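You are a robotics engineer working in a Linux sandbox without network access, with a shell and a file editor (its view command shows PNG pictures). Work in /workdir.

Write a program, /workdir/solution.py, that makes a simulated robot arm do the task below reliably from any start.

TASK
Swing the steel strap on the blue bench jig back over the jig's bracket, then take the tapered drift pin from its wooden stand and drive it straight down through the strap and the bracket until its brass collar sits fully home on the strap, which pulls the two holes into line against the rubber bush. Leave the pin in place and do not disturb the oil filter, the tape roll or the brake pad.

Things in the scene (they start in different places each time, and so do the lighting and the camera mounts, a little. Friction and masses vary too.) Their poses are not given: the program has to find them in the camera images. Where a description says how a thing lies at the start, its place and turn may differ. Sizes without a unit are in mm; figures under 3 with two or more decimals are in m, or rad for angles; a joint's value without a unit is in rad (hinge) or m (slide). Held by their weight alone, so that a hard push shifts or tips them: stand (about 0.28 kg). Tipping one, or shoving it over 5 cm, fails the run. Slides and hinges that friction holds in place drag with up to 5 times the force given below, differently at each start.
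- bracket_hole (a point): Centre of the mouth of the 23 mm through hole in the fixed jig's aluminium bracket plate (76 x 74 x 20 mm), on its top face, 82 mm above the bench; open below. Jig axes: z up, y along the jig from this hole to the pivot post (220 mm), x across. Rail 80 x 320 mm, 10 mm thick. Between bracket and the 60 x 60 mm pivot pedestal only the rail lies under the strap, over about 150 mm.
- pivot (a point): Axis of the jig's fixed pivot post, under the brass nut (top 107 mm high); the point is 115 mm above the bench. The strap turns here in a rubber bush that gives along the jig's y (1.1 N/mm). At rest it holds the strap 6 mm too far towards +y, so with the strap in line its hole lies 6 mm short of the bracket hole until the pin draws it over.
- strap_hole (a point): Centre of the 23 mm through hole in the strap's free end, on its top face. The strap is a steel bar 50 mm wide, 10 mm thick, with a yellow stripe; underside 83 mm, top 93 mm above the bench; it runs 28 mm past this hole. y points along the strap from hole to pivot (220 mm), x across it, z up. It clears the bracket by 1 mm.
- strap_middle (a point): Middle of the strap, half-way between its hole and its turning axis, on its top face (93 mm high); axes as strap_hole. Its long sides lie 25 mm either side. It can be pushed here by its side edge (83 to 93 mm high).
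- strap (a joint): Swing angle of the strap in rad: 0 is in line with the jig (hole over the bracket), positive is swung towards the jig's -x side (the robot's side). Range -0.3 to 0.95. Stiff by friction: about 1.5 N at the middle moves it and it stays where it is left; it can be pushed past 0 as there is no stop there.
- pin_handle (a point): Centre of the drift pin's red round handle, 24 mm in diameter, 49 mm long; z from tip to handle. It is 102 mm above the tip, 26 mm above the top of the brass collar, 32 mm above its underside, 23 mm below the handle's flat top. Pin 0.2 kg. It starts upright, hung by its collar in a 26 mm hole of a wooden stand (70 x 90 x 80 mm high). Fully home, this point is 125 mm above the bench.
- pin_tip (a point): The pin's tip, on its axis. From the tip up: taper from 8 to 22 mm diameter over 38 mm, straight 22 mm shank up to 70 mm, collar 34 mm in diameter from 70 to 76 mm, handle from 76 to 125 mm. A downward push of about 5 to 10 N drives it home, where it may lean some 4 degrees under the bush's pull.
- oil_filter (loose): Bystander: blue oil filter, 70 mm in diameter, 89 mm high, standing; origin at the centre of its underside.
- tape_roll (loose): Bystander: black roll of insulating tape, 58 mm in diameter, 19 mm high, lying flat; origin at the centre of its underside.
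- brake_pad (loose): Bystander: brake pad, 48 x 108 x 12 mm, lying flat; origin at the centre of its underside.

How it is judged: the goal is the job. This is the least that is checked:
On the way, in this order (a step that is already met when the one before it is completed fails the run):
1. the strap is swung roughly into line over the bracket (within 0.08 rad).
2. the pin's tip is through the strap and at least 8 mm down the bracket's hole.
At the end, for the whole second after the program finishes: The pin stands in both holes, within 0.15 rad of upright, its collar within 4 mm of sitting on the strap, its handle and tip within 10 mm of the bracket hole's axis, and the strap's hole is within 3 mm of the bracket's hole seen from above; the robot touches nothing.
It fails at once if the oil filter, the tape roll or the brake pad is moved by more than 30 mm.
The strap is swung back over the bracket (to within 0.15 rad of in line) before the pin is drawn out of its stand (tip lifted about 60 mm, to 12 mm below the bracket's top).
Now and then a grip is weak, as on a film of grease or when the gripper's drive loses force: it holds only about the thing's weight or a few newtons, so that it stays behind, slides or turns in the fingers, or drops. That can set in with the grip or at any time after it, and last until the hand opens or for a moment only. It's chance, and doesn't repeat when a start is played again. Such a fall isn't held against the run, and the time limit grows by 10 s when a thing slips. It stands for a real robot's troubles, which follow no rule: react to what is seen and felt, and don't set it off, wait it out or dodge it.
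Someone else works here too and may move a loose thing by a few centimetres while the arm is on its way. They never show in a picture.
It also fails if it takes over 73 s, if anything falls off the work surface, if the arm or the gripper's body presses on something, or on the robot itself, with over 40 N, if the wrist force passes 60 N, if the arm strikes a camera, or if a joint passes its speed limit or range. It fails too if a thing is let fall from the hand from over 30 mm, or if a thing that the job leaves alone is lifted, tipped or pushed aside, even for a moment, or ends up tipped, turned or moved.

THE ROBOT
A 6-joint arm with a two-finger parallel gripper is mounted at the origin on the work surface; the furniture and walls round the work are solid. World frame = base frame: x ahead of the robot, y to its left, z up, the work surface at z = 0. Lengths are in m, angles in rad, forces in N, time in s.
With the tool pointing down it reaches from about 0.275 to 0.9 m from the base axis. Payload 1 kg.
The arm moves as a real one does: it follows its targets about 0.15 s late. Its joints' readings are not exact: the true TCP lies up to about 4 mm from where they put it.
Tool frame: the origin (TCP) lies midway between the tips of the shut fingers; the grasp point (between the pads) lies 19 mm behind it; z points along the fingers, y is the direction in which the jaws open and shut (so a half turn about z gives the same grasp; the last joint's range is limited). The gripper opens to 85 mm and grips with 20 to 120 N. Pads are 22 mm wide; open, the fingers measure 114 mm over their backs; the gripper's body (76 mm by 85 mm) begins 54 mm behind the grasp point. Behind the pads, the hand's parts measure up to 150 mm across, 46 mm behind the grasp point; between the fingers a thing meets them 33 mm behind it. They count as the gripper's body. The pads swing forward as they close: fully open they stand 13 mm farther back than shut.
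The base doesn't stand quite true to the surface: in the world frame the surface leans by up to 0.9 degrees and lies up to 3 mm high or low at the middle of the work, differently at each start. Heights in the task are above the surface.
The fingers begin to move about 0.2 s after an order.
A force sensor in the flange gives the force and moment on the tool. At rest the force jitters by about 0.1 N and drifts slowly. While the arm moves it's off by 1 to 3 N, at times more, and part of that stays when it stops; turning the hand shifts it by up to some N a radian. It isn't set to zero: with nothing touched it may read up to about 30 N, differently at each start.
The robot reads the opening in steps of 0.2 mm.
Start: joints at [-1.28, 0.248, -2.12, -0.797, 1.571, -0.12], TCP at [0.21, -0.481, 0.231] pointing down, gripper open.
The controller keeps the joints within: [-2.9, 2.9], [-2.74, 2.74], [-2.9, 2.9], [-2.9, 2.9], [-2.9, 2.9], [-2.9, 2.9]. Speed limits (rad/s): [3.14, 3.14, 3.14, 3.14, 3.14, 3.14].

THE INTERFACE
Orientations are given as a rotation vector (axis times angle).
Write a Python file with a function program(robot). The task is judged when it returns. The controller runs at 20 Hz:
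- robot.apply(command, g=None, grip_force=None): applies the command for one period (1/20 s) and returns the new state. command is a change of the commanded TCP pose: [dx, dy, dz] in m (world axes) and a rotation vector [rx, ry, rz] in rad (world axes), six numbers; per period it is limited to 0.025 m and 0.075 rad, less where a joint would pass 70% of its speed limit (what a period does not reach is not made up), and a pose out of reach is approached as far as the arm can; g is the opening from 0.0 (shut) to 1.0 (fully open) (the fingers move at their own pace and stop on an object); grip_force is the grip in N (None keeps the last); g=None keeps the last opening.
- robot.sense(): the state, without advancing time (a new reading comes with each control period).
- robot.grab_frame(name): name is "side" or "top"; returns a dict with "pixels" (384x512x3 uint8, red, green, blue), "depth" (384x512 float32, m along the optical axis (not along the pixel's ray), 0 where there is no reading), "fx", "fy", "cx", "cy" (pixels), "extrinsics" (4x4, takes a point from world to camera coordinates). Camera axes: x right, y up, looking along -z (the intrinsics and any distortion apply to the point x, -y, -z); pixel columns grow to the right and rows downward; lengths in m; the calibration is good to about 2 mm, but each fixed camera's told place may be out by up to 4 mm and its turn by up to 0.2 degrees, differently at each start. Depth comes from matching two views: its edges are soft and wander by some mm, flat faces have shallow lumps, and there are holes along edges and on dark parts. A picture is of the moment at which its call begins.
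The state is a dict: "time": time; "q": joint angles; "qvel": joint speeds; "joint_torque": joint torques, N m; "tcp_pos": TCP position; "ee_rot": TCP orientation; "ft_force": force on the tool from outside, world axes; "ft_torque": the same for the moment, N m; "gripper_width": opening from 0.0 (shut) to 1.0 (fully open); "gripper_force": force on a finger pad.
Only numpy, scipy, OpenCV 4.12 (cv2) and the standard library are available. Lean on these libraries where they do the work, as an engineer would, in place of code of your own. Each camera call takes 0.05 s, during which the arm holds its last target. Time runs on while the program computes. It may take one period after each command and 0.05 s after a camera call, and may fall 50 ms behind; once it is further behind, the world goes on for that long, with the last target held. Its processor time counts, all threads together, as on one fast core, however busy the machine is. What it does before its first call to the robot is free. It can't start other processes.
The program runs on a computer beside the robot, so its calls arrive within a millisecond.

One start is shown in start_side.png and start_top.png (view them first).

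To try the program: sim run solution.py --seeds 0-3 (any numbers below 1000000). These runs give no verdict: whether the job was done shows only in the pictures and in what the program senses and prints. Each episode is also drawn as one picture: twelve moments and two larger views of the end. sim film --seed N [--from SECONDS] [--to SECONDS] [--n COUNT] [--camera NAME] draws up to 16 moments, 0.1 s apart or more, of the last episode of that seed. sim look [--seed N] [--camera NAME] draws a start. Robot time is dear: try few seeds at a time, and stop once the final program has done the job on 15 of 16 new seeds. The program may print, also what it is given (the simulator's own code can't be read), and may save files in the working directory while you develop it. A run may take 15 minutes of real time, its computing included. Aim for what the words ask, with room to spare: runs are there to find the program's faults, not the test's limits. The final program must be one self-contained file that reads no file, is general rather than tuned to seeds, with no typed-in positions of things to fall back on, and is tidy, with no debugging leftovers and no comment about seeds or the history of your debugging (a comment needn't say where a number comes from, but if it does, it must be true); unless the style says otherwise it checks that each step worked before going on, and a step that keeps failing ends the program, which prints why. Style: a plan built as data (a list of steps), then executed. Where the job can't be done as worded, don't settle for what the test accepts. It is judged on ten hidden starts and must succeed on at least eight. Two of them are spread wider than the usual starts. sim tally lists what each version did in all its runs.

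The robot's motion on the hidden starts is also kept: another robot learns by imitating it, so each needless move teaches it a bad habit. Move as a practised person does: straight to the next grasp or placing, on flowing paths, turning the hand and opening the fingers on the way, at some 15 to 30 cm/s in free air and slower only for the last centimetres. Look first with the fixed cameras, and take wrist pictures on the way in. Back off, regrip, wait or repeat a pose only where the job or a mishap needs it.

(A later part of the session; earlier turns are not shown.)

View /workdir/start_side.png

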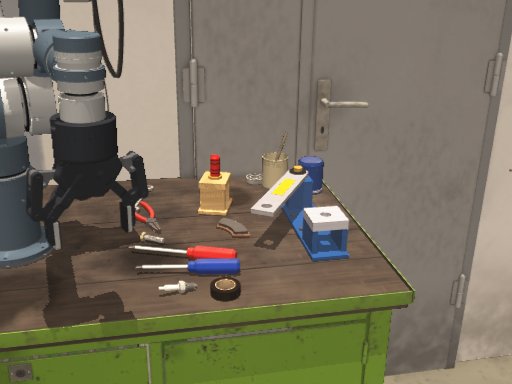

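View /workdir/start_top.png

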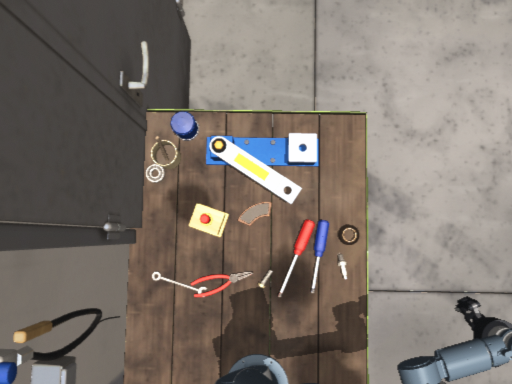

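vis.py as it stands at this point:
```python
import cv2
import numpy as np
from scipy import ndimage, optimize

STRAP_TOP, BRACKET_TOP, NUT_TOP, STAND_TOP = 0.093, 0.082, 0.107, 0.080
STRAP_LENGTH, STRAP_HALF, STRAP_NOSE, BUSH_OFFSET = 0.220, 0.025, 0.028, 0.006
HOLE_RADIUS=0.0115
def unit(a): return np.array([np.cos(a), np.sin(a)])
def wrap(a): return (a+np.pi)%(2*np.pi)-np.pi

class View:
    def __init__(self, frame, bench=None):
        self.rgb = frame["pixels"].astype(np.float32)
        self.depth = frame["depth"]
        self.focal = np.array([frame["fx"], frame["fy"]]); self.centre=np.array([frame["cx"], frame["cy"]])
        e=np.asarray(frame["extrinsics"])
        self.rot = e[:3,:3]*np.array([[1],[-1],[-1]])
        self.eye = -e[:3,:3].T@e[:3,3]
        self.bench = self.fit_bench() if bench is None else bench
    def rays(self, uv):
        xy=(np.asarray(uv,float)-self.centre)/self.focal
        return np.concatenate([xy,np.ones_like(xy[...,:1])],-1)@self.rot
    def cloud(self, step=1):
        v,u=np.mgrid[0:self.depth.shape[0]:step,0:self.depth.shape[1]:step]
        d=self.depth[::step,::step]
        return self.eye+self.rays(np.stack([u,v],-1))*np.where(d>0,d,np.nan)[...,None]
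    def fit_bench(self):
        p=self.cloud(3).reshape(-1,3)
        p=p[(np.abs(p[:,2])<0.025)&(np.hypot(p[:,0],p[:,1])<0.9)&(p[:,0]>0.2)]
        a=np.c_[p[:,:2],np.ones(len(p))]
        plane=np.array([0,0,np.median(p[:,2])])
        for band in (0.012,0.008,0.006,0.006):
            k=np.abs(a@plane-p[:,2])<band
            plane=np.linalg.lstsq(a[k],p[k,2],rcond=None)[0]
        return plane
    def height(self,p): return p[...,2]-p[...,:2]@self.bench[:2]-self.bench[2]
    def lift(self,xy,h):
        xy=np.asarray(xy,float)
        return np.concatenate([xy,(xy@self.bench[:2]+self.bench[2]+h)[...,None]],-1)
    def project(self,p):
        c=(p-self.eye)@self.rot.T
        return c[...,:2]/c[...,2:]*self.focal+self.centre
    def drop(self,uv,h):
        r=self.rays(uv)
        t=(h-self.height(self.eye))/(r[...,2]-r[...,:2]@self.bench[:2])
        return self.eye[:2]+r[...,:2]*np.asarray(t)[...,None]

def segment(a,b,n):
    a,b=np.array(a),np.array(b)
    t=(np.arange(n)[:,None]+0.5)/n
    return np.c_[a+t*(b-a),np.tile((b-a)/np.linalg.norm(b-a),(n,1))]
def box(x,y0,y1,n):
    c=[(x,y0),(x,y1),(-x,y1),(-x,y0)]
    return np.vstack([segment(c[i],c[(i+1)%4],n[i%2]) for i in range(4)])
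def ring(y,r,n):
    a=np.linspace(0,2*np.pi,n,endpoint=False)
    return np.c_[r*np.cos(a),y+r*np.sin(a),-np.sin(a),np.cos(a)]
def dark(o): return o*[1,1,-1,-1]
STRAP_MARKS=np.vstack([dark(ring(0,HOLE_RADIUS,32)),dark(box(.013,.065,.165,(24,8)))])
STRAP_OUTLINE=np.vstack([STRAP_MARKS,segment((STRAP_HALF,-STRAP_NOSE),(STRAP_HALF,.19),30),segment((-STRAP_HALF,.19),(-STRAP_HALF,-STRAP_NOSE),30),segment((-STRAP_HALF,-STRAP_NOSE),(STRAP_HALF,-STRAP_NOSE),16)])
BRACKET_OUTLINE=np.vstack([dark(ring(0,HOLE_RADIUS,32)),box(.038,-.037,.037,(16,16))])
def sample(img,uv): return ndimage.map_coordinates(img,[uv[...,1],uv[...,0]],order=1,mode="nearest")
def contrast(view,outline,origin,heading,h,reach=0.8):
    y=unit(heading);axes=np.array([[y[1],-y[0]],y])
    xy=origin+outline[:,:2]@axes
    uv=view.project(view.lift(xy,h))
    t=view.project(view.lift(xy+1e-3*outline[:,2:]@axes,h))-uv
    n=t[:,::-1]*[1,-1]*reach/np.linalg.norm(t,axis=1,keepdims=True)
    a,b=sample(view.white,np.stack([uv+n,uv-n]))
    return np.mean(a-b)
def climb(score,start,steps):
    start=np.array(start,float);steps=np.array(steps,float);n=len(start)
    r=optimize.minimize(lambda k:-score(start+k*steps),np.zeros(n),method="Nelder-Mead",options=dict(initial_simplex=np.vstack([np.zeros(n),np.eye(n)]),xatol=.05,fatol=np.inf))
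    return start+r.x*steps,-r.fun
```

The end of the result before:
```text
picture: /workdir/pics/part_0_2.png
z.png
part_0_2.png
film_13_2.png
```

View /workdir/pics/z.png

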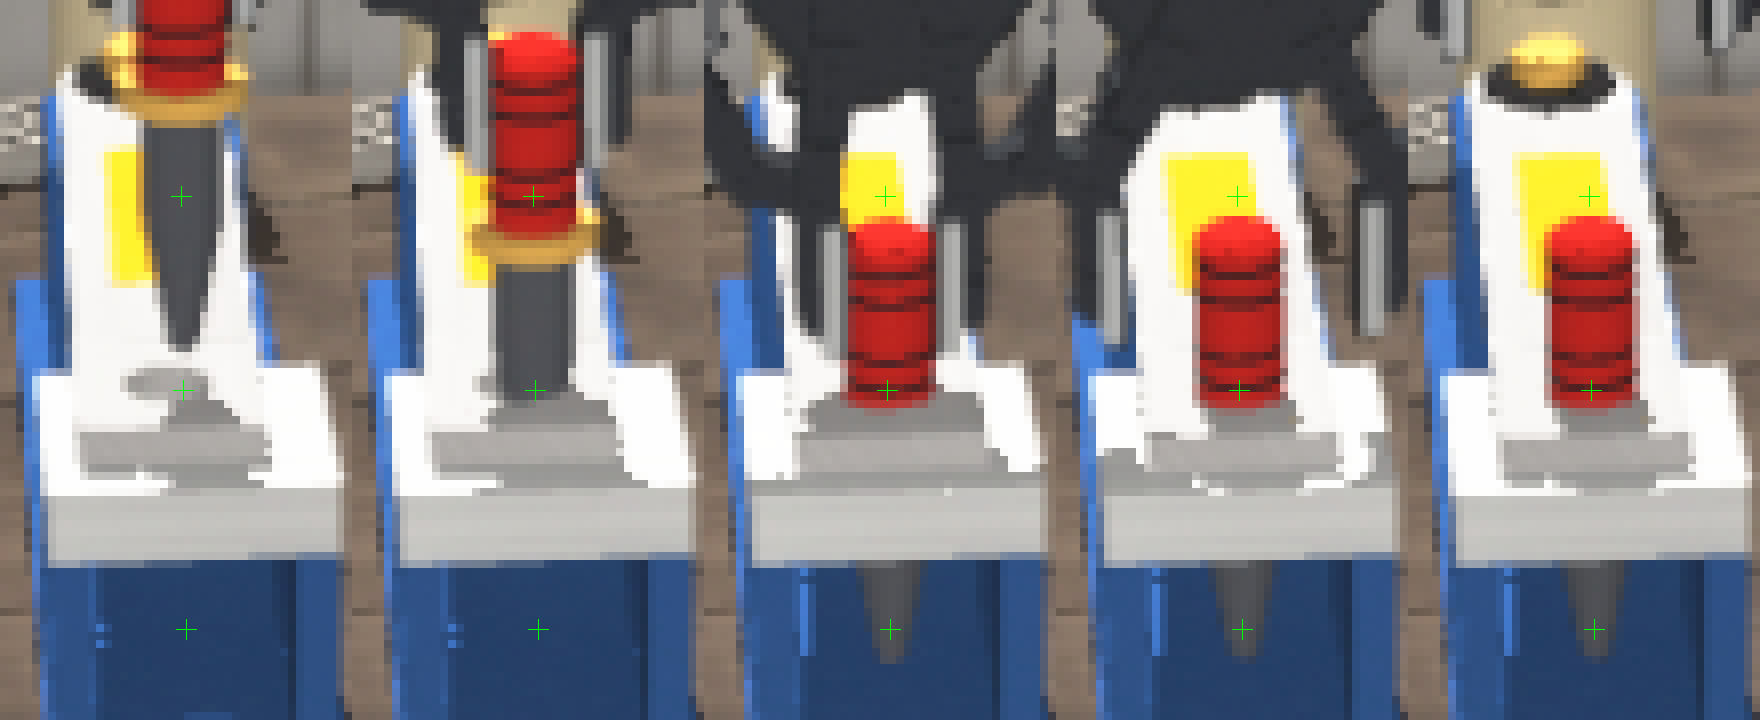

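```bash
cd /workdir; cat > v4.py <<'E'
import pickle,glob,time,numpy as np,cv2
from vis import *
np.set_printoptions(suppress=True,precision=1,linewidth=200)
def redness(v):
    r,g,b=v.rgb.transpose(2,0,1); return (r-np.maximum(g,b))/(r+15)
def blob(v,p):
    red=redness(v);m=cv2.morphologyEx((red>.42).astype('u1'),cv2.MORPH_CLOSE,np.ones((3,1),'u1'))
    n,l,st,c=cv2.connectedComponentsWithStats(m);u=v.project(p);k=1+np.argmin(np.linalg.norm(c[1:]-u,axis=1))
    core=cv2.erode((l==k).astype('u1'),np.ones((5,5),'u1'))>0
    P=v.cloud()[core]
    return c[k],st[k],np.nanmedian(P,0),np.median(red[l==k])
for f in sorted(glob.glob('data/*.pkl')):
    s,fr=pickle.load(open(f,'rb'))
    v=View(fr['top'][0]); sd=View(fr['side'][0])
    for w in(v,sd): w.white=w.rgb.min(2)
    P=v.cloud();h=v.height(P);r,g,b=v.rgb.transpose(2,0,1)
    m=(g>0.82*r)&(b<0.62*g)&(g>120)&(abs(h-.093)<.012)
    n,l,st,c=cv2.connectedComponentsWithStats(m.astype('u1'))
    k=1+np.argmax(st[1:,4]); vv,uu=np.nonzero(l==k)
    xy=v.drop(np.c_[uu,vv],.093); c=xy.mean(0); w,V=np.linalg.eigh(np.cov(xy.T))
    a=np.arctan2(V[1,1],V[0,1])
    a=max((a,a+np.pi),key=lambda a:contrast(v,STRAP_OUTLINE,c-.115*unit(a),a,STRAP_TOP,1.5))
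    p,sc=climb(lambda p:contrast(v,STRAP_OUTLINE,p[:2]-.115*unit(p[2]),p[2],STRAP_TOP),[*c,a],[.001,.001,.01])
    axis=p[:2]+.105*unit(p[2]); a=p[2]
    hd=max(a+np.arange(-.3,.95,.012),key=lambda q:contrast(v,BRACKET_OUTLINE,axis-.226*unit(q),q,BRACKET_TOP,1.5))
    q,sb=climb(lambda p:contrast(v,BRACKET_OUTLINE,p[:2],p[2],BRACKET_TOP),[*(axis-.226*unit(hd)),hd],[.001,.001,.02])
    hole=q[:2];d=axis-hole;hd=np.arctan2(d[1],d[0]);shole=axis-.22*unit(a)
    F=lambda s,r=.8:contrast(sd,STRAP_MARKS,shole+s,a,STRAP_TOP,r)+contrast(sd,BRACKET_OUTLINE,hole+s,hd,BRACKET_TOP,r)
    s0,_=climb(lambda s:F(s,3),[0,0],[.005,.005]);sh,_=climb(F,s0,[.001,.002])
    mid=(hole+shole)/2
    sd.eye=sd.eye-(sd.lift(mid+sh,0)-v.lift(mid,0));sd.bench=v.bench
    p0=np.nanmedian(P[(redness(v)>.42)&(h>.11)],0)
    c,st,_,rr=blob(v,p0);pin=v.drop(c,.1105)
    out=[]
    for i in range(3):
        w=View(fr['side'][i],v.bench);w.eye=sd.eye
        c2,st2,P2,r2=blob(w,v.lift(pin,.1105)); out+= [(w.drop(c2,.1105)-pin)*1e3]
    print(f[5:11],pin*1e3,st[2:],st2[2:],f'{rr:.2f} {r2:.2f}',*out,'depth',(P2[:2]-pin)*1e3)
rows,frames=pickle.load(open('logs/16716.pkl','rb'))
for n,st,f in frames:
    if n=='side' and st['time']>12:
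        w=View(f,np.zeros(3));c,s,P,_=blob(w,st['tcp_pos']);print(round(st['time'],1),s[2:],(P-st['tcp_pos'])*1e3,c-w.project(st['tcp_pos']),st['q'].round(2).tolist())
E
python3 v4.py
```

```text
d0.pkl [471.2 129.8] [10 10 78] [ 10  22 206] 0.68 0.75 [-0.6 -3.5] [-0.6 -3.5] [-0.6 -3.5] depth [ -1.4 -11.8]
d1.pkl [451.7 131.1] [10  9 74] [ 11  22 208] 0.64 0.72 [-1.  -0.7] [-1.  -0.7] [-0.9 -0.4] depth [ -2.2 -11.8]
e10908 [383.  211.2] [11  9 75] [ 10  20 173] 0.63 0.59 [-1.   0.3] [-1.   0.3] [-1.   0.3] depth [ -2.  -17.2]
e16716 [470.8 207.9] [11  9 74] [ 10  21 182] 0.59 0.73 [-1.1 -3. ] [-1.1 -3. ] [-1.1 -2.6] depth [ -2.2 -12.1]
e5981. [503.2 159.2] [11  9 73] [ 11  21 188] 0.57 0.64 [-1. -5.] [-1. -5.] [-1. -5.] depth [ -1.9 -13.3]
e7842. [493.3  83.6] [ 9  9 66] [ 11  23 213] 0.60 0.73 [-1.7 -0.5] [-1.7 -0.5] [-1.7 -0.5] depth [ -4.  -14.9]
e79518 [416.3 203.8] [10  9 73] [ 11  21 185] 0.63 0.76 [ 0.9 -3.2] [ 0.9 -3.2] [ 0.9 -3.2] depth [ -0.5 -15.5]
e7993. [521.8 175.3] [10  9 74] [ 10  21 185] 0.60 0.65 [-2.6 -2.3] [-2.6 -2.3] [-2.6 -2.3] depth [ -4.7 -13.6]
e84857 [476.9 170.2] [10  9 75] [ 10  21 182] 0.62 0.67 [-0.6 -3.7] [-0.6 -3.7] [-0.5 -3.3] depth [ -2.  -12.5]
e8972. [494.8 174.9] [10 10 75] [  9  21 182] 0.61 0.71 [-1.1 -1.9] [-1.1 -1.9] [-1.1 -1.9] depth [ -2.7 -11.3]
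e94222 [448.5 197.3] [11 10 78] [ 10  21 186] 0.65 0.58 [-2.3 -5.3] [-2.3 -4.3] [-2.3 -4.3] depth [ -4.2 -14.7]
e97616 [462.3 122.6] [10 10 72] [  9  22 192] 0.71 0.59 [-2.3 -4.1] [-2.3 -4.1] [-2.3 -4.1] depth [ -3.8 -13.2]
12.5 [ 10  21 182] [ -4.3  -6.9 -63.3] [-0.1 24.5] [0.29, 0.34, -2.21, -0.98, 1.56, 2.02]
13.8 [ 10  21 183] [-5.  -7.8 11.9] [-1.7 -3.3] [0.3, 0.55, -2.26, -1.23, 1.56, 2.02]
14.9 [ 10  21 179] [-3.  -9.9 14.9] [-0.8 -3.4] [0.3, 0.55, -2.26, -1.23, 1.56, 2.02]
16.3 [ 10  22 192] [-2.7 -9.5 11.3] [-0.8 -3.6] [0.3, 0.25, -2.17, -0.84, 1.56, 2.02]
17.4 [ 10  23 225] [ -3.1 -10.6  13.1] [-0.9 -3.7] [0.01, 0.25, -2.17, -0.85, 1.56, 1.74]
18.8 [ 12  26 281] [ -4.7 -10.5  11.5] [-1.  -3.8] [-0.28, 0.35, -2.03, -0.81, 1.56, 1.45]
19.8 [ 12  26 281] [ -4.8 -10.8  13.1] [-1.1 -4. ] [-0.28, 0.39, -2.05, -0.87, 1.56, 1.45]
21.4 [ 12  26 268] [-3.8 -9.7 11.3] [-1. -4.] [-0.28, 0.48, -2.09, -0.99, 1.56, 1.45]
26.0 [ 11  24 247] [ -4.4 -10.5  14.3] [-0.9 -4.6] [-0.29, 0.6, -2.11, -1.15, 1.56, 1.44]
26.9 [ 11  24 238] [ -5.  -11.3  17.4] [-1.2 -5.2] [-0.29, 0.6, -2.11, -1.15, 1.56, 1.44]
28.1 [ 11  24 238] [ -4.6 -10.8 -61.2] [-0.6 30.2] [-0.29, 0.41, -2.07, -0.91, 1.56, 1.44]
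```

```bash
cd /workdir; cat > solution.py <<'E'
"""Swing the strap over the jig's bracket and drive the drift pin home through both.

Places are worked out in the top camera's frame, with heights above the bench as that
camera sees it. The side camera is registered to this frame on the jig and does all the
watching once the arm is over the work. PLAN, at the end of the file, lists the steps.
"""
from collections import Counter, deque
from dataclasses import dataclass
from typing import Callable, Optional

import cv2
import numpy as np
from scipy import ndimage, optimize, spatial
from scipy.spatial.transform import Rotation

# The jig (m).
STRAP_TOP, BRACKET_TOP = 0.093, 0.082
STRAP_LENGTH, STRAP_HALF_WIDTH, STRAP_NOSE = 0.220, 0.025, 0.028
STRIPE_CENTRE, STRIPE_HALF_LENGTH, STRIPE_HALF_WIDTH = 0.115, 0.050, 0.013
JIG_LENGTH = 0.226          # from the bracket's hole to the strap's axis, bush at rest
HOLE_RADIUS = 0.0115
SWING_RANGE = (-0.3, 0.95)

# The pin (m). "Handle" is the middle of its red part.
HANDLE_RADIUS, HANDLE_LENGTH = 0.012, 0.049
HANDLE_TO_COLLAR, HANDLE_TO_TIP = 0.0305, 0.1005    # to the collar's underside, to the tip
HANDLE_IN_STAND = 0.080 + HANDLE_TO_COLLAR
HANDLE_AT_HOME = STRAP_TOP + HANDLE_TO_COLLAR

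# The robot.
PERIOD, LAG = 0.05, 0.15
MAX_STEP, MAX_TURN = 0.025, 0.075
FULL_OPENING, FINGER_THICKNESS, PAD_SETBACK = 0.085, 0.0145, 0.019
POINTING_DOWN = Rotation.from_matrix([[0, -1, 0], [-1, 0, 0], [0, 0, -1]])

# How the job is done.
SPEED, ACCELERATION, TURN_SPEED = 0.28, 0.7, 0.9
TRAVEL_HEIGHT = 0.158       # of the fingertips, clear of the pin in its stand
PUSH_RADIUS, PUSH_HEIGHT = 0.140, 0.077
IN_LINE = 0.018             # largest strap angle accepted
OPENING, GRIP_FORCE = 0.7, 40.0
GRIP_DEPTH = 0.014          # of the fingertips below the middle of the handle
CARRY_HEIGHT = 0.122        # of the pin's tip
SLIP = 0.005                # shift of the pin in the fingers that counts as a slip
BUMP_FORCE, JAM_FORCE = 20.0, 22.0
MAX_FAILURES = 4            # of any one step

UP = np.array([0.0, 0.0, 1.0])


class Mishap(Exception):
    """A step did not work; the message says why."""


def unit(angle):
    return np.array([np.cos(angle), np.sin(angle)])


def bearing(vector):
    return np.arctan2(vector[1], vector[0])


def wrap(angle):
    return (angle + np.pi) % (2 * np.pi) - np.pi


def flat(vector):
    """The horizontal part of a vector, in three dimensions."""
    return np.array([vector[0], vector[1], 0.0])


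# ---------------------------------------------------------------- seeing

class View:
    """One picture, with its camera's geometry and the bench plane z = a x + b y + c."""

    def __init__(self, frame, bench=None, shift=0.0):
        self.pixels, self.depth = frame["pixels"], frame["depth"]
        self.focal = np.array([frame["fx"], frame["fy"]])
        self.centre = np.array([frame["cx"], frame["cy"]])
        extrinsics = np.asarray(frame["extrinsics"])
        self.axes = extrinsics[:3, :3] * [[1], [-1], [-1]]
        self.eye = shift - extrinsics[:3, :3].T @ extrinsics[:3, 3]
        self.bench = self.fit_bench() if bench is None else bench

    def rays(self, uv):
        xy = (uv - self.centre) / self.focal
        return np.concatenate([xy, np.ones_like(xy[..., :1])], -1) @ self.axes

    def cloud(self, step=1):
        """The point behind each pixel; NaN where there is no depth."""
        v, u = np.mgrid[0:self.depth.shape[0]:step, 0:self.depth.shape[1]:step]
        depth = self.depth[::step, ::step, None]
        return self.eye + self.rays(np.stack([u, v], -1)) * np.where(depth > 0, depth, np.nan)

    def fit_bench(self):
        points = self.cloud(3).reshape(-1, 3)
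        points = points[(np.abs(points[:, 2]) < 0.025) & (points[:, 0] > 0.2)
                        & (np.hypot(points[:, 0], points[:, 1]) < 0.9)]
        terms = np.c_[points[:, :2], np.ones(len(points))]
        plane = np.array([0.0, 0.0, np.median(points[:, 2])])
        for band in (0.012, 0.008, 0.006, 0.006):
            near = np.abs(terms @ plane - points[:, 2]) < band
            plane = np.linalg.lstsq(terms[near], points[near, 2], rcond=None)[0]
        return plane

    def height(self, point):
        return point[..., 2] - point[..., :2] @ self.bench[:2] - self.bench[2]

    def above(self, xy, height):
        """The point at this height over the bench."""
        z = xy[..., :2] @ self.bench[:2] + self.bench[2] + height
        return np.concatenate([xy[..., :2], z[..., None]], -1)

    def project(self, point):
        local = (point - self.eye) @ self.axes.T
        return local[..., :2] / local[..., 2:] * self.focal + self.centre

    def at_height(self, ray, height):
        """Where a ray from the camera is at this height over the bench."""
        climb = ray[..., 2:] - ray[..., :2] @ self.bench[:2, None]
        return self.eye + ray * (height - self.height(self.eye)) / climb

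    def at_range_of(self, ray, point):
        """Where a ray from the camera is as far away, horizontally, as the point."""
        return self.eye + ray * np.linalg.norm(flat(point - self.eye)) / np.linalg.norm(flat(ray))

    def colours(self, uv):
        """Interpolated colours at the given pixel positions (n x 2)."""
        return np.stack([ndimage.map_coordinates(self.pixels[..., i], uv.T[::-1], np.float32,
                                                 order=1, mode="nearest") for i in range(3)], -1)


def whiteness(rgb):
    return rgb.min(-1) / 255.0


def yellowness(rgb):
    rgb = rgb.astype(np.float32)
    return (rgb[..., :2].min(-1) - rgb[..., 2]) / (rgb[..., 0] + 15)


def redness(rgb):
    rgb = rgb.astype(np.float32)
    return (rgb[..., 0] - rgb[..., 1:].max(-1)) / (rgb[..., 0] + 15)


# An outline is a table of (x, y, tangent x, tangent y) that runs anticlockwise round a face.

def edge(start, end, count):
    run = np.subtract(end, start)
    along = (np.arange(count)[:, None] + 0.5) / count
    return np.c_[start + along * run, np.tile(run / np.linalg.norm(run), (count, 1))]


def rectangle(half_width, near, far, side_count, end_count):
    w = half_width
    return np.vstack([edge((w, near), (w, far), side_count), edge((w, far), (-w, far), end_count),
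                      edge((-w, far), (-w, near), side_count), edge((-w, near), (w, near), end_count)])


def circle(radius, count):
    angles = np.linspace(0, 2 * np.pi, count, endpoint=False)
    return np.c_[radius * unit(angles).T, unit(angles + np.pi / 2).T]


def cut_out(outline):
    return outline * [1, 1, -1, -1]


STRIPE = rectangle(STRIPE_HALF_WIDTH, STRIPE_CENTRE - STRIPE_HALF_LENGTH,
                   STRIPE_CENTRE + STRIPE_HALF_LENGTH, 24, 8)
STRAP_MARKS = cut_out(np.vstack([circle(HOLE_RADIUS, 32), STRIPE]))
STRAP = np.vstack([STRAP_MARKS, rectangle(STRAP_HALF_WIDTH, -STRAP_NOSE, 0.19, 30, 12)])
BRACKET = np.vstack([cut_out(circle(HOLE_RADIUS, 32)), rectangle(0.038, -0.037, 0.037, 16, 16)])


def contrast(view, outline, origin, heading, height, reach=0.8, feature=whiteness):
    """Mean rise of a colour feature from `reach` pixels outside an outline to as far inside."""
    axes = np.array([unit(heading - np.pi / 2), unit(heading)])
    xy = origin + outline[:, :2] @ axes
    uv = view.project(view.above(xy, height))
    tangent = view.project(view.above(xy + 1e-3 * outline[:, 2:] @ axes, height)) - uv
    inward = tangent[:, ::-1] * [reach, -reach] / np.linalg.norm(tangent, axis=1, keepdims=True)
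    inside, outside = np.split(feature(view.colours(np.vstack([uv + inward, uv - inward]))), 2)
    return np.mean(inside - outside)


def maximise(score, start, steps):
    """The local maximum of a score and its value; `steps` gives each parameter's scale."""
    count = len(steps)
    options = dict(initial_simplex=np.vstack([np.zeros(count), np.eye(count)]), xatol=0.05, fatol=np.inf)
    best = optimize.minimize(lambda k: -score(start + k * steps), np.zeros(count),
                             method="Nelder-Mead", options=options)
    return start + best.x * steps, -best.fun


def blobs(mask, min_area):
    """Pixel positions (n x 2) of each connected patch of a mask, largest first."""
    _, labels, stats, _ = cv2.connectedComponentsWithStats(mask.astype(np.uint8))
    areas = stats[1:, cv2.CC_STAT_AREA]
    return [np.argwhere(labels == k + 1)[:, ::-1] for k in np.argsort(-areas) if areas[k] >= min_area]


def spread(xy):
    """Centre, heading, length and width of the rectangle that has the points' moments."""
    variances, axes = np.linalg.eigh(np.cov(xy.T))
    width, length = np.sqrt(12 * np.abs(variances))
    return xy.mean(0), bearing(axes[:, 1]), length, width


@dataclass
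class Jig:
    hole: np.ndarray    # the bracket's hole
    axis: np.ndarray    # the strap's turning axis
    angle: float        # the strap's swing

    @property
    def heading(self):
        return bearing(self.axis - self.hole)

    @property
    def across(self):
        return unit(self.heading - np.pi / 2)

    def on_strap(self, angle, radius=STRAP_LENGTH, sideways=0.0):
        """A point that turns with the strap; by default its hole."""
        heading = self.heading - angle
        return self.axis - radius * unit(heading) + sideways * unit(heading - np.pi / 2)


def find_jig(top, heights):
    """Find the strap by its stripe, then the bracket on the circle that the strap sweeps."""
    def strap_fit(p, reach=0.8):
        return contrast(top, STRAP, p[:2] - STRIPE_CENTRE * unit(p[2]), p[2], STRAP_TOP, reach)

    def bracket_fit(p, reach=0.8):
        return contrast(top, BRACKET, p[:2], p[2], BRACKET_TOP, reach)

    guesses = []
    for uv in blobs((yellowness(top.pixels) > 0.33) & (np.abs(heights - STRAP_TOP) < 0.012), 60):
        centre, heading, _, _ = spread(top.at_height(top.rays(uv), STRAP_TOP)[:, :2])
        guesses += [np.r_[centre, heading], np.r_[centre, heading + np.pi]]
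    if not guesses:
        raise Mishap("the strap's stripe is not in sight")
    strap, strap_score = maximise(strap_fit, max(guesses, key=lambda p: strap_fit(p, 1.5)), [0.001, 0.001, 0.01])
    axis = strap[:2] + (STRAP_LENGTH - STRIPE_CENTRE) * unit(strap[2])

    guesses = [np.r_[axis - JIG_LENGTH * unit(h), h] for h in strap[2] + np.arange(*SWING_RANGE, 0.012)]
    bracket, bracket_score = maximise(bracket_fit, max(guesses, key=lambda p: bracket_fit(p, 1.5)),
                                      [0.001, 0.001, 0.02])
    hole = bracket[:2]
    if min(strap_score, bracket_score) < 0.1 or abs(np.linalg.norm(axis - hole) - JIG_LENGTH) > 0.006:
        raise Mishap("what is seen does not match the jig")
    return Jig(hole, axis, wrap(bearing(axis - hole) - strap[2]))


def register(side, top, jig):
    """The shift of the side camera that makes it see the jig where the top camera does."""
    def fit(offset, reach=0.8):
        return (contrast(side, STRAP_MARKS, jig.on_strap(jig.angle) + offset, jig.heading - jig.angle,
                         STRAP_TOP, reach)
                + contrast(side, BRACKET, jig.hole + offset, jig.heading, BRACKET_TOP, reach))

    offset, _ = maximise(lambda o: fit(o, 3.0), np.zeros(2), [0.005, 0.005])
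    offset, score = maximise(fit, offset, [0.001, 0.002])
    if score < 0.2:
        raise Mishap("the side camera does not see the jig")
    return top.above(jig.hole, 0.0) - side.above(jig.hole + offset, 0.0)


def strap_angle(view, jig):
    """The strap's swing, from its stripe, whose colour stands out in the hand's shadow too."""
    def fit(angle, reach=0.8):
        return contrast(view, STRIPE, jig.on_strap(angle), jig.heading - angle, STRAP_TOP, reach, yellowness)

    rough = max(np.arange(*SWING_RANGE, 0.03), key=lambda angle: fit(angle, 2.0))
    (angle,), score = maximise(lambda p: fit(p[0]), np.array([rough]), [0.015])
    if score < 0.06:
        raise Mishap("the strap's stripe is hidden")
    return angle


@dataclass
class Sighting:
    ray: np.ndarray     # from the camera through the middle of the handle
    point: np.ndarray   # the middle of the handle, as far as depth alone tells


def sight_handle(view, near, radius):
    """The upright handle nearest to a point and within `radius` of it, if it is in full view."""
    line = near - view.eye
    scale = view.focal[0] / (line @ view.axes[2])
    end_on = abs(line[2]) / np.linalg.norm(line)
    area = scale ** 2 * HANDLE_RADIUS * (2 * HANDLE_LENGTH * np.sqrt(1 - end_on ** 2)
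                                         + np.pi * HANDLE_RADIUS * end_on)
    expected = view.project(near)
    corner = np.maximum(expected - scale * (radius + HANDLE_LENGTH), 0).astype(int)
    size = int(2 * scale * (radius + HANDLE_LENGTH))
    window = np.s_[corner[1]:corner[1] + size, corner[0]:corner[0] + size]
    red, depth = redness(view.pixels[window]), view.depth[window]
    if not red.size:
        return None

    found = []
    for uv in blobs(ndimage.binary_closing(red > 0.38, np.ones((3, 1))), 0.7 * area):
        mask = np.zeros(red.shape, bool)
        mask[uv[:, 1], uv[:, 0]] = True
        weights = ndimage.binary_dilation(mask) * np.clip((red - 0.28) / 0.2, 0, 1)
        middle = corner + np.array(ndimage.center_of_mass(weights))[::-1]
        core = depth[ndimage.binary_erosion(mask, iterations=2) & (depth > 0)]
        miss = np.linalg.norm(middle - expected) / scale
        if len(uv) < 1.4 * area and core.size and miss < radius:
            ray = view.rays(middle)
            found.append((miss, Sighting(ray, view.eye + ray * (np.median(core) + HANDLE_RADIUS))))
    return min(found, key=lambda f: f[0])[1] if found else None


@dataclass
class Pin:
    place: str                      # "stand", "jig" or "loose"
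    handle: np.ndarray
    direction: np.ndarray           # from the handle to the tip


def find_pin_in_stand(top, heights):
    """The only red thing that stands as high as the pin's handle."""
    for uv in blobs((redness(top.pixels) > 0.38) & (heights > 0.1) & (heights < 0.15), 12):
        sighting = sight_handle(top, top.at_height(top.rays(uv.mean(0)), HANDLE_IN_STAND), 0.015)
        if sighting:
            return Pin("stand", top.at_height(sighting.ray, HANDLE_IN_STAND), -UP)
    return None


def find_fallen_pin(top, heights, red_before):
    """A red patch of the handle's size that was not there at first, with brass at one end."""
    for uv in blobs((redness(top.pixels) > 0.38) & ~red_before, 80):
        crest = np.nanpercentile(np.nan_to_num(heights[uv[:, 1], uv[:, 0]]), 65)
        level = max(crest - 0.009, HANDLE_RADIUS)
        centre, heading, length, width = spread(top.at_height(top.rays(uv), level)[:, :2])
        if not (0.036 < length < 0.062 and 0.015 < width < 0.033):
            continue

        def brass(heading):
            band = [centre + 0.0275 * unit(heading) + s * unit(heading + np.pi / 2) for s in (-0.01, 0.0, 0.01)]
            return yellowness(top.colours(top.project(top.above(np.array(band), level)))).mean()

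        heading = max(heading, heading + np.pi, key=brass)
        return Pin("loose", top.above(centre, level), flat(unit(heading)))
    return None


# ---------------------------------------------------------------- moving

def orientation(yaw, tilt):
    """The hand with its jaws along `yaw`, tilted from straight down about the jaws' line."""
    return Rotation.from_euler("ZX", [yaw, tilt]) * POINTING_DOWN


@dataclass
class Stroke:
    """A smooth displacement along path(0..1). Strokes that overlap in time add up."""
    path: Callable
    start: float
    ramp: float
    end: float

    def at(self, time):
        def run_up(t):
            early = min(max(t, 0.0), self.ramp)
            return (early - self.ramp / np.pi * np.sin(np.pi * early / self.ramp)) / 2 + max(t - self.ramp, 0.0)

        cruise = self.end - self.start - self.ramp
        t = min(time, self.end) - self.start
        return self.path((run_up(t) - run_up(t - cruise)) / cruise)


class Arm:
    """Streams poses (x, y, z, yaw, tilt) to the robot and stops it when it bumps into something."""

    def __init__(self, robot):
        self.robot = robot
        self.state = robot.sense()
        self.base = np.r_[self.position, bearing(self.rotation.apply([0, -1, 0])), 0.0]
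        self.strokes = []
        self.opening = None
        self.sent_position, self.sent_rotation = self.position, orientation(*self.base[3:])
        self.history = deque(maxlen=16)
        self.sag, self.sag_weight = np.zeros(3), 0.0
        self.rest_force = self.force

    time = property(lambda self: self.state["time"])
    position = property(lambda self: np.array(self.state["tcp_pos"]))
    rotation = property(lambda self: Rotation.from_rotvec(self.state["ee_rot"]))
    force = property(lambda self: np.array(self.state["ft_force"]))
    width = property(lambda self: self.state["gripper_width"] * FULL_OPENING)
    goal = property(lambda self: self.pose(np.inf))
    done_at = property(lambda self: max([self.time] + [stroke.end for stroke in self.strokes]))

    def pose(self, time):
        return self.base + sum(stroke.at(time) for stroke in self.strokes)

    def follow(self, path, length, start=0.0, speed=SPEED, acceleration=ACCELERATION):
        """Queue a stroke; returns the time at which it ends."""
        start = max(start, self.time)
        length = max(length, 1e-4)
        ramp = min(speed / acceleration, np.sqrt(length / acceleration))
        self.strokes.append(Stroke(path, start, ramp, start + length / (acceleration * ramp) + ramp))
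        return self.strokes[-1].end

    def shift(self, offset, turn=(0.0, 0.0), **timing):
        """Queue a straight stroke, turning the hand on the way."""
        change = np.r_[offset, turn]
        length = max(np.linalg.norm(offset), np.linalg.norm(turn) * SPEED / TURN_SPEED)
        return self.follow(lambda s: s * change, length, **timing)

    def halt(self):
        """Drop all strokes and stay where the hand now is."""
        self.base = np.r_[self.position, self.pose(self.time)[3:]]
        self.strokes = []

    def tick(self, lead=0.0, force_limit=BUMP_FORCE):
        """Run one control period."""
        self.state = self.robot.sense()
        pose = self.pose(self.time + PERIOD + lead)
        step = pose[:3] - self.sag - self.sent_position
        turn = (orientation(*pose[3:]) * self.sent_rotation.inv()).as_rotvec()
        step /= max(1.0, np.linalg.norm(step) / MAX_STEP)
        turn /= max(1.0, np.linalg.norm(turn) / MAX_TURN)
        self.state = self.robot.apply(np.r_[step, turn], g=self.opening, grip_force=GRIP_FORCE)
        self.sent_position = self.sent_position + step
        self.sent_rotation = Rotation.from_rotvec(turn) * self.sent_rotation

        self.base = self.base + sum(s.at(s.end) for s in self.strokes if s.end <= self.time)
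        self.strokes = [s for s in self.strokes if s.end > self.time]
        self.learn_sag(lead)
        self.rest_force = self.rest_force + 0.02 * (self.force - self.rest_force)
        if np.linalg.norm(self.force - self.rest_force) > force_limit:
            self.halt()
            self.rest_force = self.force
            raise Mishap("the hand bumped into something")

    def learn_sag(self, lead):
        """The first reading lies some mm off the controller's own target: average that out,
        trusting slow moments most."""
        self.history.append(np.r_[self.time + lead, self.sent_position])
        if len(self.history) == self.history.maxlen:
            times, *sent = np.array(self.history).T
            due, earlier = np.array([np.interp([self.time - LAG, self.time - 2 * LAG], times, s) for s in sent]).T
            speed = (np.linalg.norm(self.sent_position - due) + np.linalg.norm(due - earlier)) / (2 * LAG)
            weight = 1 / (1 + (speed / 0.04) ** 2)
            self.sag_weight += weight
            self.sag = self.sag + weight / self.sag_weight * (self.position - due - self.sag)

    def run(self, until=None):
        """Move on until the given time; by default until the hand has arrived."""
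        until = self.done_at + LAG if until is None else until
        while self.time < until - PERIOD / 2:
            self.tick()

    def picture(self, camera, force_limit=BUMP_FORCE):
        """A frame and the hand's position at its moment. The command before it runs a little
        ahead, so that the period spent on the picture does not check the motion."""
        if self.strokes:
            self.tick(PERIOD / 2, force_limit)
        self.state = self.robot.sense()
        position = self.position
        frame = self.robot.grab_frame(camera)
        self.state = self.robot.sense()
        return frame, position


# ---------------------------------------------------------------- the job

class Job:
    """What is known about the scene and about the pin in the hand."""

    def __init__(self, robot):
        self.arm = Arm(robot)
        self.top = None             # the first top view, which defines the frame
        self.side_shift = None      # registers the side camera to that frame
        self.side_eye = None
        self.bias = None            # the robot's reading of a point, less the point
        self.jig = None
        self.pin = None
        self.stand = None           # where the handle is when the pin hangs in its stand
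        self.stand_error = None     # what the side camera makes of that, less the truth
        self.hold = None            # the handle in the tool frame
        self.slide = 0.0            # how far the pin has risen in the fingers

    def look(self, force_limit=BUMP_FORCE):
        """A side view and the fingertips' position in it."""
        frame, position = self.arm.picture("side", force_limit)
        return View(frame, self.top.bench, self.side_shift), position - self.bias

    def look_down(self):
        top = View(self.arm.picture("top")[0], self.top and self.top.bench)
        return top, top.height(top.cloud())

    def way_to(self, point):
        """From where the queued strokes leave the fingertips to a point."""
        return point + self.bias - self.arm.goal[:3]

    def rise_to(self, height):
        return (height - self.top.height(self.arm.goal[:3] - self.bias)) * UP

    def facing_yaw(self, point):
        """The yaw at which the side camera looks between the fingers at a point."""
        return bearing(point[:2] - self.side_eye[:2]) - np.pi / 2

    def turn_to(self, yaw, tilt=0.0):
        """The turn to this yaw, or to the equal grasp half a turn from it if that is nearer."""
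        now = self.arm.goal[3:]
        return np.array([wrap(2 * (yaw - now[0])) / 2, tilt - now[1]])

    def held_handle(self, fingertips=None):
        fingertips = self.arm.position - self.bias if fingertips is None else fingertips
        return fingertips + self.arm.rotation.apply(self.hold) + self.slide * UP

    def planned_handle(self):
        goal = self.arm.goal
        return goal[:3] - self.bias + orientation(*goal[3:]).apply(self.hold) + self.slide * UP

    def holding(self):
        return abs(self.arm.width - 2 * HANDLE_RADIUS) < 0.006

    def watch_held_pin(self, force_limit=BUMP_FORCE, in_hole=False):
        """Look at the upright pin in the hand. Seen to one side, it corrects the robot's bias,
        as the jaws centre it; seen higher or lower, it has slid. Returns whether it was seen."""
        view, fingertips = self.look(force_limit)
        expected = self.held_handle(fingertips)
        sighting = sight_handle(view, expected, 0.06)
        if sighting:
            seen = view.at_range_of(sighting.ray, flat(self.jig.hole) if in_hole else expected)
            self.slide += seen[2] - expected[2]
            if not in_hole and abs(self.slide) < 2 * SLIP:
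                self.bias = self.bias - flat(seen - expected)
        return sighting is not None

    def find_standing_pin(self):
        """The pin, if the side camera sees it standing in the jig or in its stand."""
        view, _ = self.look()
        for place, near, radius in (("stand", self.stand, 0.09),
                                    ("jig", view.above(self.jig.hole, HANDLE_AT_HOME + 0.02), 0.05)):
            sighting = sight_handle(view, near, radius)
            if not sighting:
                continue
            height = view.height(sighting.point)
            if np.linalg.norm(sighting.point[:2] - self.jig.hole) < 0.025 and height > STRAP_TOP + 0.01:
                lined_up = view.at_range_of(sighting.ray, near)
                return Pin("jig", lined_up if height < HANDLE_AT_HOME + 0.02 else sighting.point, -UP)
            if place == "stand" and abs(height - HANDLE_IN_STAND) < 0.006:
                handle = view.at_height(sighting.ray, HANDLE_IN_STAND) - self.stand_error
                if np.linalg.norm(handle - self.stand) > 0.003:
                    self.stand = handle
                return Pin("stand", self.stand, -UP)
        return None


def survey(job):
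    """Find the jig and the pin, and put both cameras in one frame."""
    top, heights = job.look_down()
    frame, _ = job.arm.picture("side")
    job.top, job.jig, job.pin = top, find_jig(top, heights), find_pin_in_stand(top, heights)
    if not job.pin:
        raise Mishap("the pin is not in sight")
    job.side_shift = register(View(frame), top, job.jig)
    job.bias = -job.side_shift / 2      # the cameras err independently, so take their mean
    side = View(frame, top.bench, job.side_shift)
    job.side_eye, job.stand = side.eye, job.pin.handle
    sighting = sight_handle(side, job.stand, 0.01)
    job.stand_error = side.at_height(sighting.ray, HANDLE_IN_STAND) - job.stand if sighting else np.zeros(3)


def swing_strap(job):
    """Push the strap round with the shut fingers, measuring the last stretch on the way."""
    arm, jig = job.arm, job.jig
    side = np.sign(jig.angle)

    def beside(angle):
        return job.top.above(jig.on_strap(angle, PUSH_RADIUS, -side * (STRAP_HALF_WIDTH + FINGER_THICKNESS)),
                             PUSH_HEIGHT)

    first, last = jig.angle + side * 0.14, side * 0.07
    arm.opening = 0.0
    over = beside(first) + (TRAVEL_HEIGHT - PUSH_HEIGHT) * UP
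    arrival = arm.shift(job.way_to(over), job.turn_to(jig.heading - np.pi / 2))
    lowered = arm.shift(job.way_to(beside(first)), start=max(arrival - 0.5, arm.time + 0.6))
    pushed = arm.follow(lambda s: np.r_[beside(first + s * (last - first)) - beside(first), 0.0, 0.0],
                        PUSH_RADIUS * abs(last - first), start=lowered - 0.2, speed=0.1, acceleration=0.3)
    arm.run(pushed - 0.35)

    for _ in range(12):
        view, fingertips = job.look()
        jig.angle = strap_angle(view, jig)
        if side * jig.angle < IN_LINE / 3:
            break
        extra = job.way_to(fingertips)[:2] @ jig.across + jig.angle * PUSH_RADIUS
        if side * extra > 0:
            arm.shift(flat(extra * jig.across), speed=0.05, acceleration=0.2)
        arm.run(arm.time + 0.15)
    print("DBG contact", np.round(1e3*((fingertips - beside(jig.angle))[:2] @ jig.across),1), "bias", np.round(job.bias*1e3,1), "angle", round(jig.angle,4), arm.time)

    arm.shift(flat(-side * 0.004 * jig.across))
    arm.shift(job.rise_to(TRAVEL_HEIGHT), start=arm.time + PERIOD)
    arm.run(arm.time + 0.3)


def check_strap(job):
    job.jig.angle = strap_angle(job.look()[0], job.jig)
    print("DBG strap", round(job.jig.angle,4))
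    if abs(job.jig.angle) > IN_LINE:
        job.arm.run()
        raise Mishap(f"the strap is {job.jig.angle:.3f} rad out of line")


def take_standing_pin(job):
    """Come down round the handle from above, following it if it is moved meanwhile."""
    arm = job.arm

    def refind():
        """Look again; returns how far the pin has moved."""
        before, job.pin = job.pin, job.find_standing_pin() or job.pin
        return np.linalg.norm(job.pin.handle - before.handle)

    def over_pin():
        return job.way_to(job.pin.handle + (TRAVEL_HEIGHT - HANDLE_IN_STAND) * UP)

    arrival = arm.shift(over_pin(), job.turn_to(job.facing_yaw((job.pin.handle + flat(job.jig.hole)) / 2)))
    arm.opening = OPENING
    while arm.time < arrival - 0.3:
        arm.run(min(arm.time + 0.4, arrival - 0.3))
        if refind() > 0.003:
            arrival = max(arrival, arm.shift(over_pin()) + 0.15)
    lowered = arm.shift(job.way_to(job.pin.handle - GRIP_DEPTH * UP), speed=0.15, acceleration=0.5)
    arm.run(lowered - 0.35)
    if refind() > 0.004:
        arm.halt()
        arm.run(arm.shift(job.rise_to(job.top.height(job.pin.handle) + HANDLE_LENGTH)))
        raise Mishap("the pin was moved")
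    arm.run(lowered - 0.1)


# Points on the half-open hand (tool frame) that have to stay clear of things.
HAND = np.array([(x, y * side, z) for side in (-1, 1) for half, y, z in (
    (0.011, 0.026, -0.002), (0.011, 0.040, -0.002), (0.011, 0.042, -0.03), (0.02, 0.065, -0.06),
    (0.038, 0.0, -0.073), (0.038, 0.042, -0.073), (0.038, 0.042, -0.11), (0.04, 0.0, -0.15))
    for x in (-half, half)])


def take_fallen_pin(job):
    """Take a lying pin with the hand slanted along it, so that a quarter turn stands it up."""
    arm, pin = job.arm, job.pin
    top, heights = job.look_down()
    things = top.cloud()[heights > 0.012]
    tree = spatial.cKDTree(things[:, :2])
    yaw = bearing(pin.direction) - np.pi / 2

    def fingertips(tilt):
        tool = orientation(yaw, tilt)
        point = pin.handle - 0.004 * pin.direction + PAD_SETBACK * tool.apply(UP)
        return point + (HANDLE_RADIUS * (np.sin(tilt) - 1) + 0.002 + pin.handle[2] - point[2]) * UP

    def clearance(tilt):
        points = fingertips(tilt) + orientation(yaw, tilt).apply(HAND)
        gaps = [p[2] - things[near, 2].max() for p, near in zip(points, tree.query_ball_point(points[:, :2], 0.006))
                if near]
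        return min(gaps + [0.005])

    tilt = max(np.radians([45, 37, 53, 30]), key=clearance)
    grasp, approach = fingertips(tilt), orientation(yaw, tilt).apply(UP)
    print("DBG fallen", pin, tilt, clearance(tilt))

    # Of the two equal grasps, take the one that leaves the last joint nearest its middle.
    level_yaw = arm.goal[3] + arm.state["q"][5] + wrap(bearing(grasp - 0.2 * approach) - bearing(arm.position))
    half_turns = round((level_yaw - yaw) / np.pi)
    turn = np.array([yaw + half_turns * np.pi, tilt * (-1) ** half_turns]) - arm.goal[3:]
    arm.opening = 0.6
    arrival = arm.shift(job.way_to(top.above(grasp, TRAVEL_HEIGHT)), turn)
    arm.run(arm.shift(job.way_to(grasp + 0.012 * UP), start=arrival - 0.25, speed=0.2) + LAG)

    # Feel for what the pin lies on, and stay just off it.
    free = arm.force[2]
    end = arm.shift(-0.018 * UP, speed=0.02)
    while arm.time < end + LAG and arm.force[2] - free < 4.0:
        arm.tick()
    arm.halt()
    arm.shift(0.003 * UP)


def take_pin(job):
    arm = job.arm
    (take_fallen_pin if job.pin.place == "loose" else take_standing_pin)(job)
    arm.opening = 0.0
    deadline = arm.time + 1.0
    while arm.time < deadline and not (arm.width < 0.03 and arm.state["gripper_force"] > 0.7 * GRIP_FORCE):
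        arm.tick()
    job.hold = arm.rotation.inv().apply(job.pin.handle + job.bias - arm.position)
    job.hold[1] = 0.0
    job.slide = 0.0
    print("DBG grip", arm.time, arm.width, arm.state["gripper_force"], np.round(job.hold*1e3,1))


def check_grip(job):
    if not job.holding():
        raise Mishap("the fingers did not close on the handle")
    if job.arm.state["gripper_force"] < 0.3 * GRIP_FORCE:
        raise Mishap("the grip is weak")


def draw_pin(job):
    """Lift the pin out of its stand, or put it back at once if it does not come with the hand."""
    arm = job.arm
    start = arm.goal[:3]
    lifted = arm.shift(job.rise_to(CARRY_HEIGHT + HANDLE_TO_TIP - GRIP_DEPTH), speed=0.2, acceleration=0.4)
    for lead in (0.62, 0.36):
        arm.run(lifted - lead)
        seen = job.watch_held_pin()
        print("DBG draw", arm.time, seen, np.round(job.slide*1e3,1), np.round(job.bias*1e3,1))
        if not job.holding():
            arm.halt()
            raise Mishap("the pin slipped out of the fingers")
        if job.slide < -SLIP or arm.state["gripper_force"] < 0.3 * GRIP_FORCE:
            arm.halt()
            drop = max(start[2] - job.slide - arm.goal[2], job.stand[2] - job.held_handle()[2])
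            arm.run(arm.shift(np.r_[start[:2] - arm.goal[:2], min(drop + 0.002, 0.0)], speed=0.15) - 0.1)
            raise Mishap("the pin slid in the fingers")


def stand_pin_up(job):
    """Lift a fallen pin and turn it upright, the hand leaning away from the side camera."""
    arm = job.arm
    yaw, tilt = arm.goal[3:]
    final_yaw = job.facing_yaw(job.jig.hole) - (np.pi if tilt < 0 else 0.0)
    lifted = arm.shift(job.rise_to(CARRY_HEIGHT + HANDLE_TO_TIP), speed=0.2)
    turned = arm.shift(np.zeros(3), (final_yaw - yaw, -np.sign(tilt) * np.pi / 2), start=lifted - 0.5)
    while arm.time < turned - 0.5:
        arm.tick()
        if not job.holding():
            arm.halt()
            raise Mishap("the pin slipped out of the fingers")


def aim_point(job):
    """Midway between the two holes, where the pin's tip has most room."""
    return (job.jig.hole + job.jig.on_strap(job.jig.angle)) / 2


def carry_pin(job):
    """Bring the tip over the holes, correcting for where the pin is seen to be in the hand."""
    arm = job.arm

    def way(tip_height):
        return job.top.above(aim_point(job), tip_height + HANDLE_TO_TIP) - job.planned_handle()

    tip_height = CARRY_HEIGHT
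    arrival = arm.shift(way(tip_height))
    while arm.time < arrival:
        arm.run(min(arm.time + 0.3, arrival))
        seen = job.holding() and job.watch_held_pin()
        print("DBG carry", arm.time, seen, np.round(job.slide*1e3,1), np.round(job.bias*1e3,1), round(arm.state["gripper_force"]))
        if not job.holding():
            arm.halt()
            raise Mishap("the pin slipped out of the fingers")
        if arm.time > arrival - 0.45:
            tip_height = STRAP_TOP + 0.012
        arm.shift(way(tip_height), acceleration=0.3)


def press_down(job):
    """Lower the pin to its home height, giving way sideways. The collar cannot be relied on to
    stop it, so the camera measures what is left to go. Returns the tip's height if it jams."""
    arm = job.arm
    free = arm.force
    drift = job.jig.hole - aim_point(job)
    speed, count, settled = 0.0, 0, 0
    while settled < 3:
        count += 1
        height = job.top.height(job.held_handle())
        tip = height - HANDLE_TO_TIP
        to_go = job.top.height(job.planned_handle()) - (HANDLE_AT_HOME - 0.0007)
        load = arm.force - free
        if not job.holding():
            raise Mishap("the pin slipped out of the fingers")
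        if load[2] > JAM_FORCE:
            arm.halt()
            return tip if height > HANDLE_AT_HOME + 0.003 else None
        if job.top.height(arm.goal[:3] - job.bias) < STRAP_TOP + 0.002 and to_go > 0.001:
            raise Mishap("the fingers slid down the handle")

        entered = tip < BRACKET_TOP - 0.002
        speed = min(speed + 0.02, 0.06 if entered else 0.035, np.sqrt(0.2 * max(to_go, 0.0)))
        down = min(speed * PERIOD, max(to_go, 0.0))
        sideways = np.zeros(2)
        if tip < STRAP_TOP:
            excess = 1 - 1.5 / max(np.linalg.norm(load[:2]), 1.5)
            sideways = np.clip(0.002 * excess * load[:2], -0.015, 0.015) * PERIOD
        if entered and tip > BRACKET_TOP - 0.032:
            sideways += drift * down / 0.03
        arm.base = arm.base + np.r_[sideways, -down, 0.0, 0.0]
        arm.tick(force_limit=2 * BUMP_FORCE)
        settled = settled + 1 if to_go < 0.0005 else 0
        if (count % 6 == 0 and entered) or settled == 2:
            job.watch_held_pin(2 * BUMP_FORCE, in_hole=True)
            print("DBG press", round(arm.time,2), np.round(height*1e3,1), np.round(job.slide*1e3,1), np.round(load,1))
    return None


def drive_pin(job):
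    """Drive the pin home; if its tip lands beside a hole, lift it and try a little further over."""
    arm = job.arm
    along, across = unit(job.jig.heading), job.jig.across
    tip = press_down(job)
    if tip is None:
        return
    # The strap's hole lies nearer the pivot than the bracket's, so what was hit tells the way.
    way = along if tip > (STRAP_TOP + BRACKET_TOP) / 2 else -along
    for offset in (0.005 * way, -0.005 * way, 0.010 * way, 0.005 * across, -0.005 * across, -0.010 * way):
        if tip < BRACKET_TOP - 0.012:
            break
        move = job.top.above(aim_point(job) + offset, STRAP_TOP + 0.006 + HANDLE_TO_TIP) - job.planned_handle()
        lifted = arm.shift(move[2] * UP)
        arm.shift(flat(move), start=lifted - 0.1)
        while arm.strokes:
            arm.tick(force_limit=2 * BUMP_FORCE)
        arm.run()
        job.watch_held_pin()
        tip = press_down(job)
        if tip is None:
            return
    raise Mishap("the pin does not go in")


def let_go(job):
    """Open the fingers and lift them clear of the handle."""
    arm = job.arm
    arm.opening = OPENING
    deadline = arm.time + 0.6
    while arm.time < deadline and arm.width < 2 * HANDLE_RADIUS + 0.004:
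        arm.tick(force_limit=2 * BUMP_FORCE)
    arm.rest_force = arm.force
    arm.run(arm.shift(-0.06 * orientation(*arm.goal[3:]).apply(UP), speed=0.2))


def check_home(job):
    pin = job.find_standing_pin()
    if not pin or pin.place != "jig":
        raise Mishap("the pin is not seen standing in the jig")
    gap = job.top.height(pin.handle) - HANDLE_AT_HOME
    print("DBG home", np.round(gap*1e3,1), np.round((pin.handle[:2]-job.jig.hole)*1e3,1))
    if gap > 0.0025:
        raise Mishap(f"the collar is {gap * 1000:.0f} mm above the strap")


def recover_pin(job):
    """Open the hand and find the pin again; if it has fallen, move aside to see the bench."""
    arm = job.arm
    arm.opening = OPENING
    arm.run(arm.time + 0.4)
    arm.rest_force = arm.force
    pin = job.find_standing_pin()
    if pin:
        job.pin = pin
        return
    arm.run(arm.shift(job.rise_to(0.25)) - 0.4)
    place = arm.goal[:3]
    arm.shift(np.r_[0.45 * unit(bearing(job.jig.hole) - 0.45) - place[:2], 0.0], (0.0, -arm.goal[4]))
    red_before = ndimage.binary_dilation(redness(job.top.pixels) > 0.38)
    deadline, last = arm.done_at + 4.0, None
    while arm.time < deadline:
        arm.run(arm.time + 0.3)
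        top, heights = job.look_down()
        pin = find_fallen_pin(top, heights, red_before) or job.find_standing_pin()
        if pin and last and np.linalg.norm(pin.handle - last.handle) < 0.002:
            job.pin, job.jig.angle = pin, strap_angle(job.look()[0], job.jig)
            return
        last = pin
    raise Mishap("the pin cannot be found, or does not come to rest")


def back_off(job):
    """Lift the hand clear and measure the strap again."""
    job.arm.run(job.arm.shift(job.rise_to(TRAVEL_HEIGHT)))
    job.jig.angle = strap_angle(job.look()[0], job.jig)


# ---------------------------------------------------------------- the plan

@dataclass(frozen=True)
class Step:
    """`act` and `check` raise Mishap on failure; the plan then runs `recover` and goes on
    from the step named in `resume` (by default this one)."""
    name: str
    act: Callable
    check: Optional[Callable] = None
    when: Callable = lambda job: True
    recover: Optional[Callable] = None
    resume: Optional[str] = None


def pin_is(*places):
    return lambda job: job.pin.place in places


REGRIP = dict(recover=recover_pin, resume="swing the strap")

PLAN = [
    Step("look at the bench", survey),
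    Step("swing the strap", swing_strap, check_strap, recover=back_off,
         when=lambda job: abs(job.jig.angle) > IN_LINE and job.pin.place != "jig"),
    Step("take the pin", take_pin, check_grip, **REGRIP),
    Step("draw the pin", draw_pin, when=pin_is("stand"), **REGRIP),
    Step("stand the pin up", stand_pin_up, when=pin_is("loose"), **REGRIP),
    Step("carry the pin", carry_pin, when=pin_is("stand", "loose"), **REGRIP),
    Step("drive the pin home", drive_pin, **REGRIP),
    Step("let go", let_go, check_home, **REGRIP),
]


def execute(plan, job):
    """Run the plan; returns why it was given up, or None if it was completed."""
    names = [step.name for step in plan]
    failures = Counter()
    index = 0
    while index < len(plan):
        step = plan[index]
        index += 1
        try:
            if step.when(job):
                step.act(job)
                if step.check:
                    step.check(job)
        except Mishap as mishap:
            print(f"{job.arm.time:.1f} s, {step.name}: {mishap}")
            failures[step.name] += 1
            if failures[step.name] >= MAX_FAILURES:
                return f"'{step.name}' failed {MAX_FAILURES} times"
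            try:
                if step.recover:
                    step.recover(job)
            except Mishap as second_mishap:
                return f"no recovery from '{step.name}': {second_mishap}"
            index = names.index(step.resume or step.name)
    return None


def program(robot):
    reason = execute(PLAN, Job(robot))
    print(f"Stopped: {reason}." if reason else "Done: the pin is home.")
E
cat > mk.sh <<'E'
cat solution.py logwrap.py $1 > dev.py
E
sh mk.sh; sim run dev.py --seeds 3-4
```

```text
seed 3: ran (14.16 s, 0.06 s of it while the program computed)
  peaks (forces smoothed over 0.04 s; joint_speed as a share of its limit): {'wrist_N': 4.87, 'joint_speed': 0.27}
  printed:
    DBG contact -17.9 bias [ 1.6  3.7 -2.6] angle -0.0131 3.5583
    DBG strap -0.0886
    4.5 s, swing the strap: the strap is -0.089 rad out of line
    DBG contact -21.3 bias [ 1.6  3.7 -2.6] angle -0.0872 6.3583
    DBG strap 0.0384
    7.3 s, swing the strap: the strap is 0.038 rad out of line
    DBG contact -21.4 bias [ 1.6  3.7 -2.6] angle -0.0881 9.1583
    DBG strap 0.0384
    10.1 s, swing the strap: the strap is 0.038 rad out of line
    DBG contact -21.3 bias [ 1.6  3.7 -2.6] angle -0.0881 11.9583
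    DBG strap 0.0384
    12.9 s, swing the strap: the strap is 0.038 rad out of line
    Stopped: 'swing the strap' failed 4 times.
    log 8972
seed 4: ran (14.26 s, 0.06 s of it while the program computed)
  peaks (forces smoothed over 0.04 s; joint_speed as a share of its limit): {'wrist_N': 6.48, 'joint_speed': 0.3}
  printed:
    DBG contact 7.5 bias [ 1.4 -1.9  1.8] angle 0.0028 4.4083
    DBG strap 0.0005
    DBG grip 7.1083 0.02290222482435597 39.553662960533984 [ -0.5   0.  -12.6]
    DBG draw 7.6583 True -1.3 [ 4.9 -2.6  1.8]
    DBG draw 7.9083 True -1.3 [ 4.7 -2.5  1.8]
    DBG carry 8.3083 True -1.3 [ 4.9 -2.6  1.8] 39
    DBG carry 8.7083 True -1.6 [ 4.7 -2.5  1.8] 39
    DBG carry 9.1083 True -1.8 [ 4.9 -2.6  1.8] 39
    DBG carry 9.5083 True -1.9 [ 4.8 -2.6  1.8] 39
    DBG carry 9.7083 True -2.2 [ 4.7 -2.5  1.8] 39
    DBG press 10.96 168.4 -1.2 [-0.1  1.1 -1.6]
    DBG press 11.31 151.9 -1.1 [ 0.6  3.1 -0.2]
    DBG press 11.66 134.9 -1.5 [2.5 2.7 0. ]
    DBG press 11.96 124.9 -1.7 [3.3 2.7 0.5]
    DBG press 12.06 123.2 -1.7 [3.6 2.4 0.8]
    DBG home -5.9 [ 1.  -0.3]
    Done: the pin is home.
    log 7993
seed 3 drawn, picture: /workdir/pics/film_15_3.png
seed 4 drawn, picture: /workdir/pics/film_15_4.png
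2 run
```

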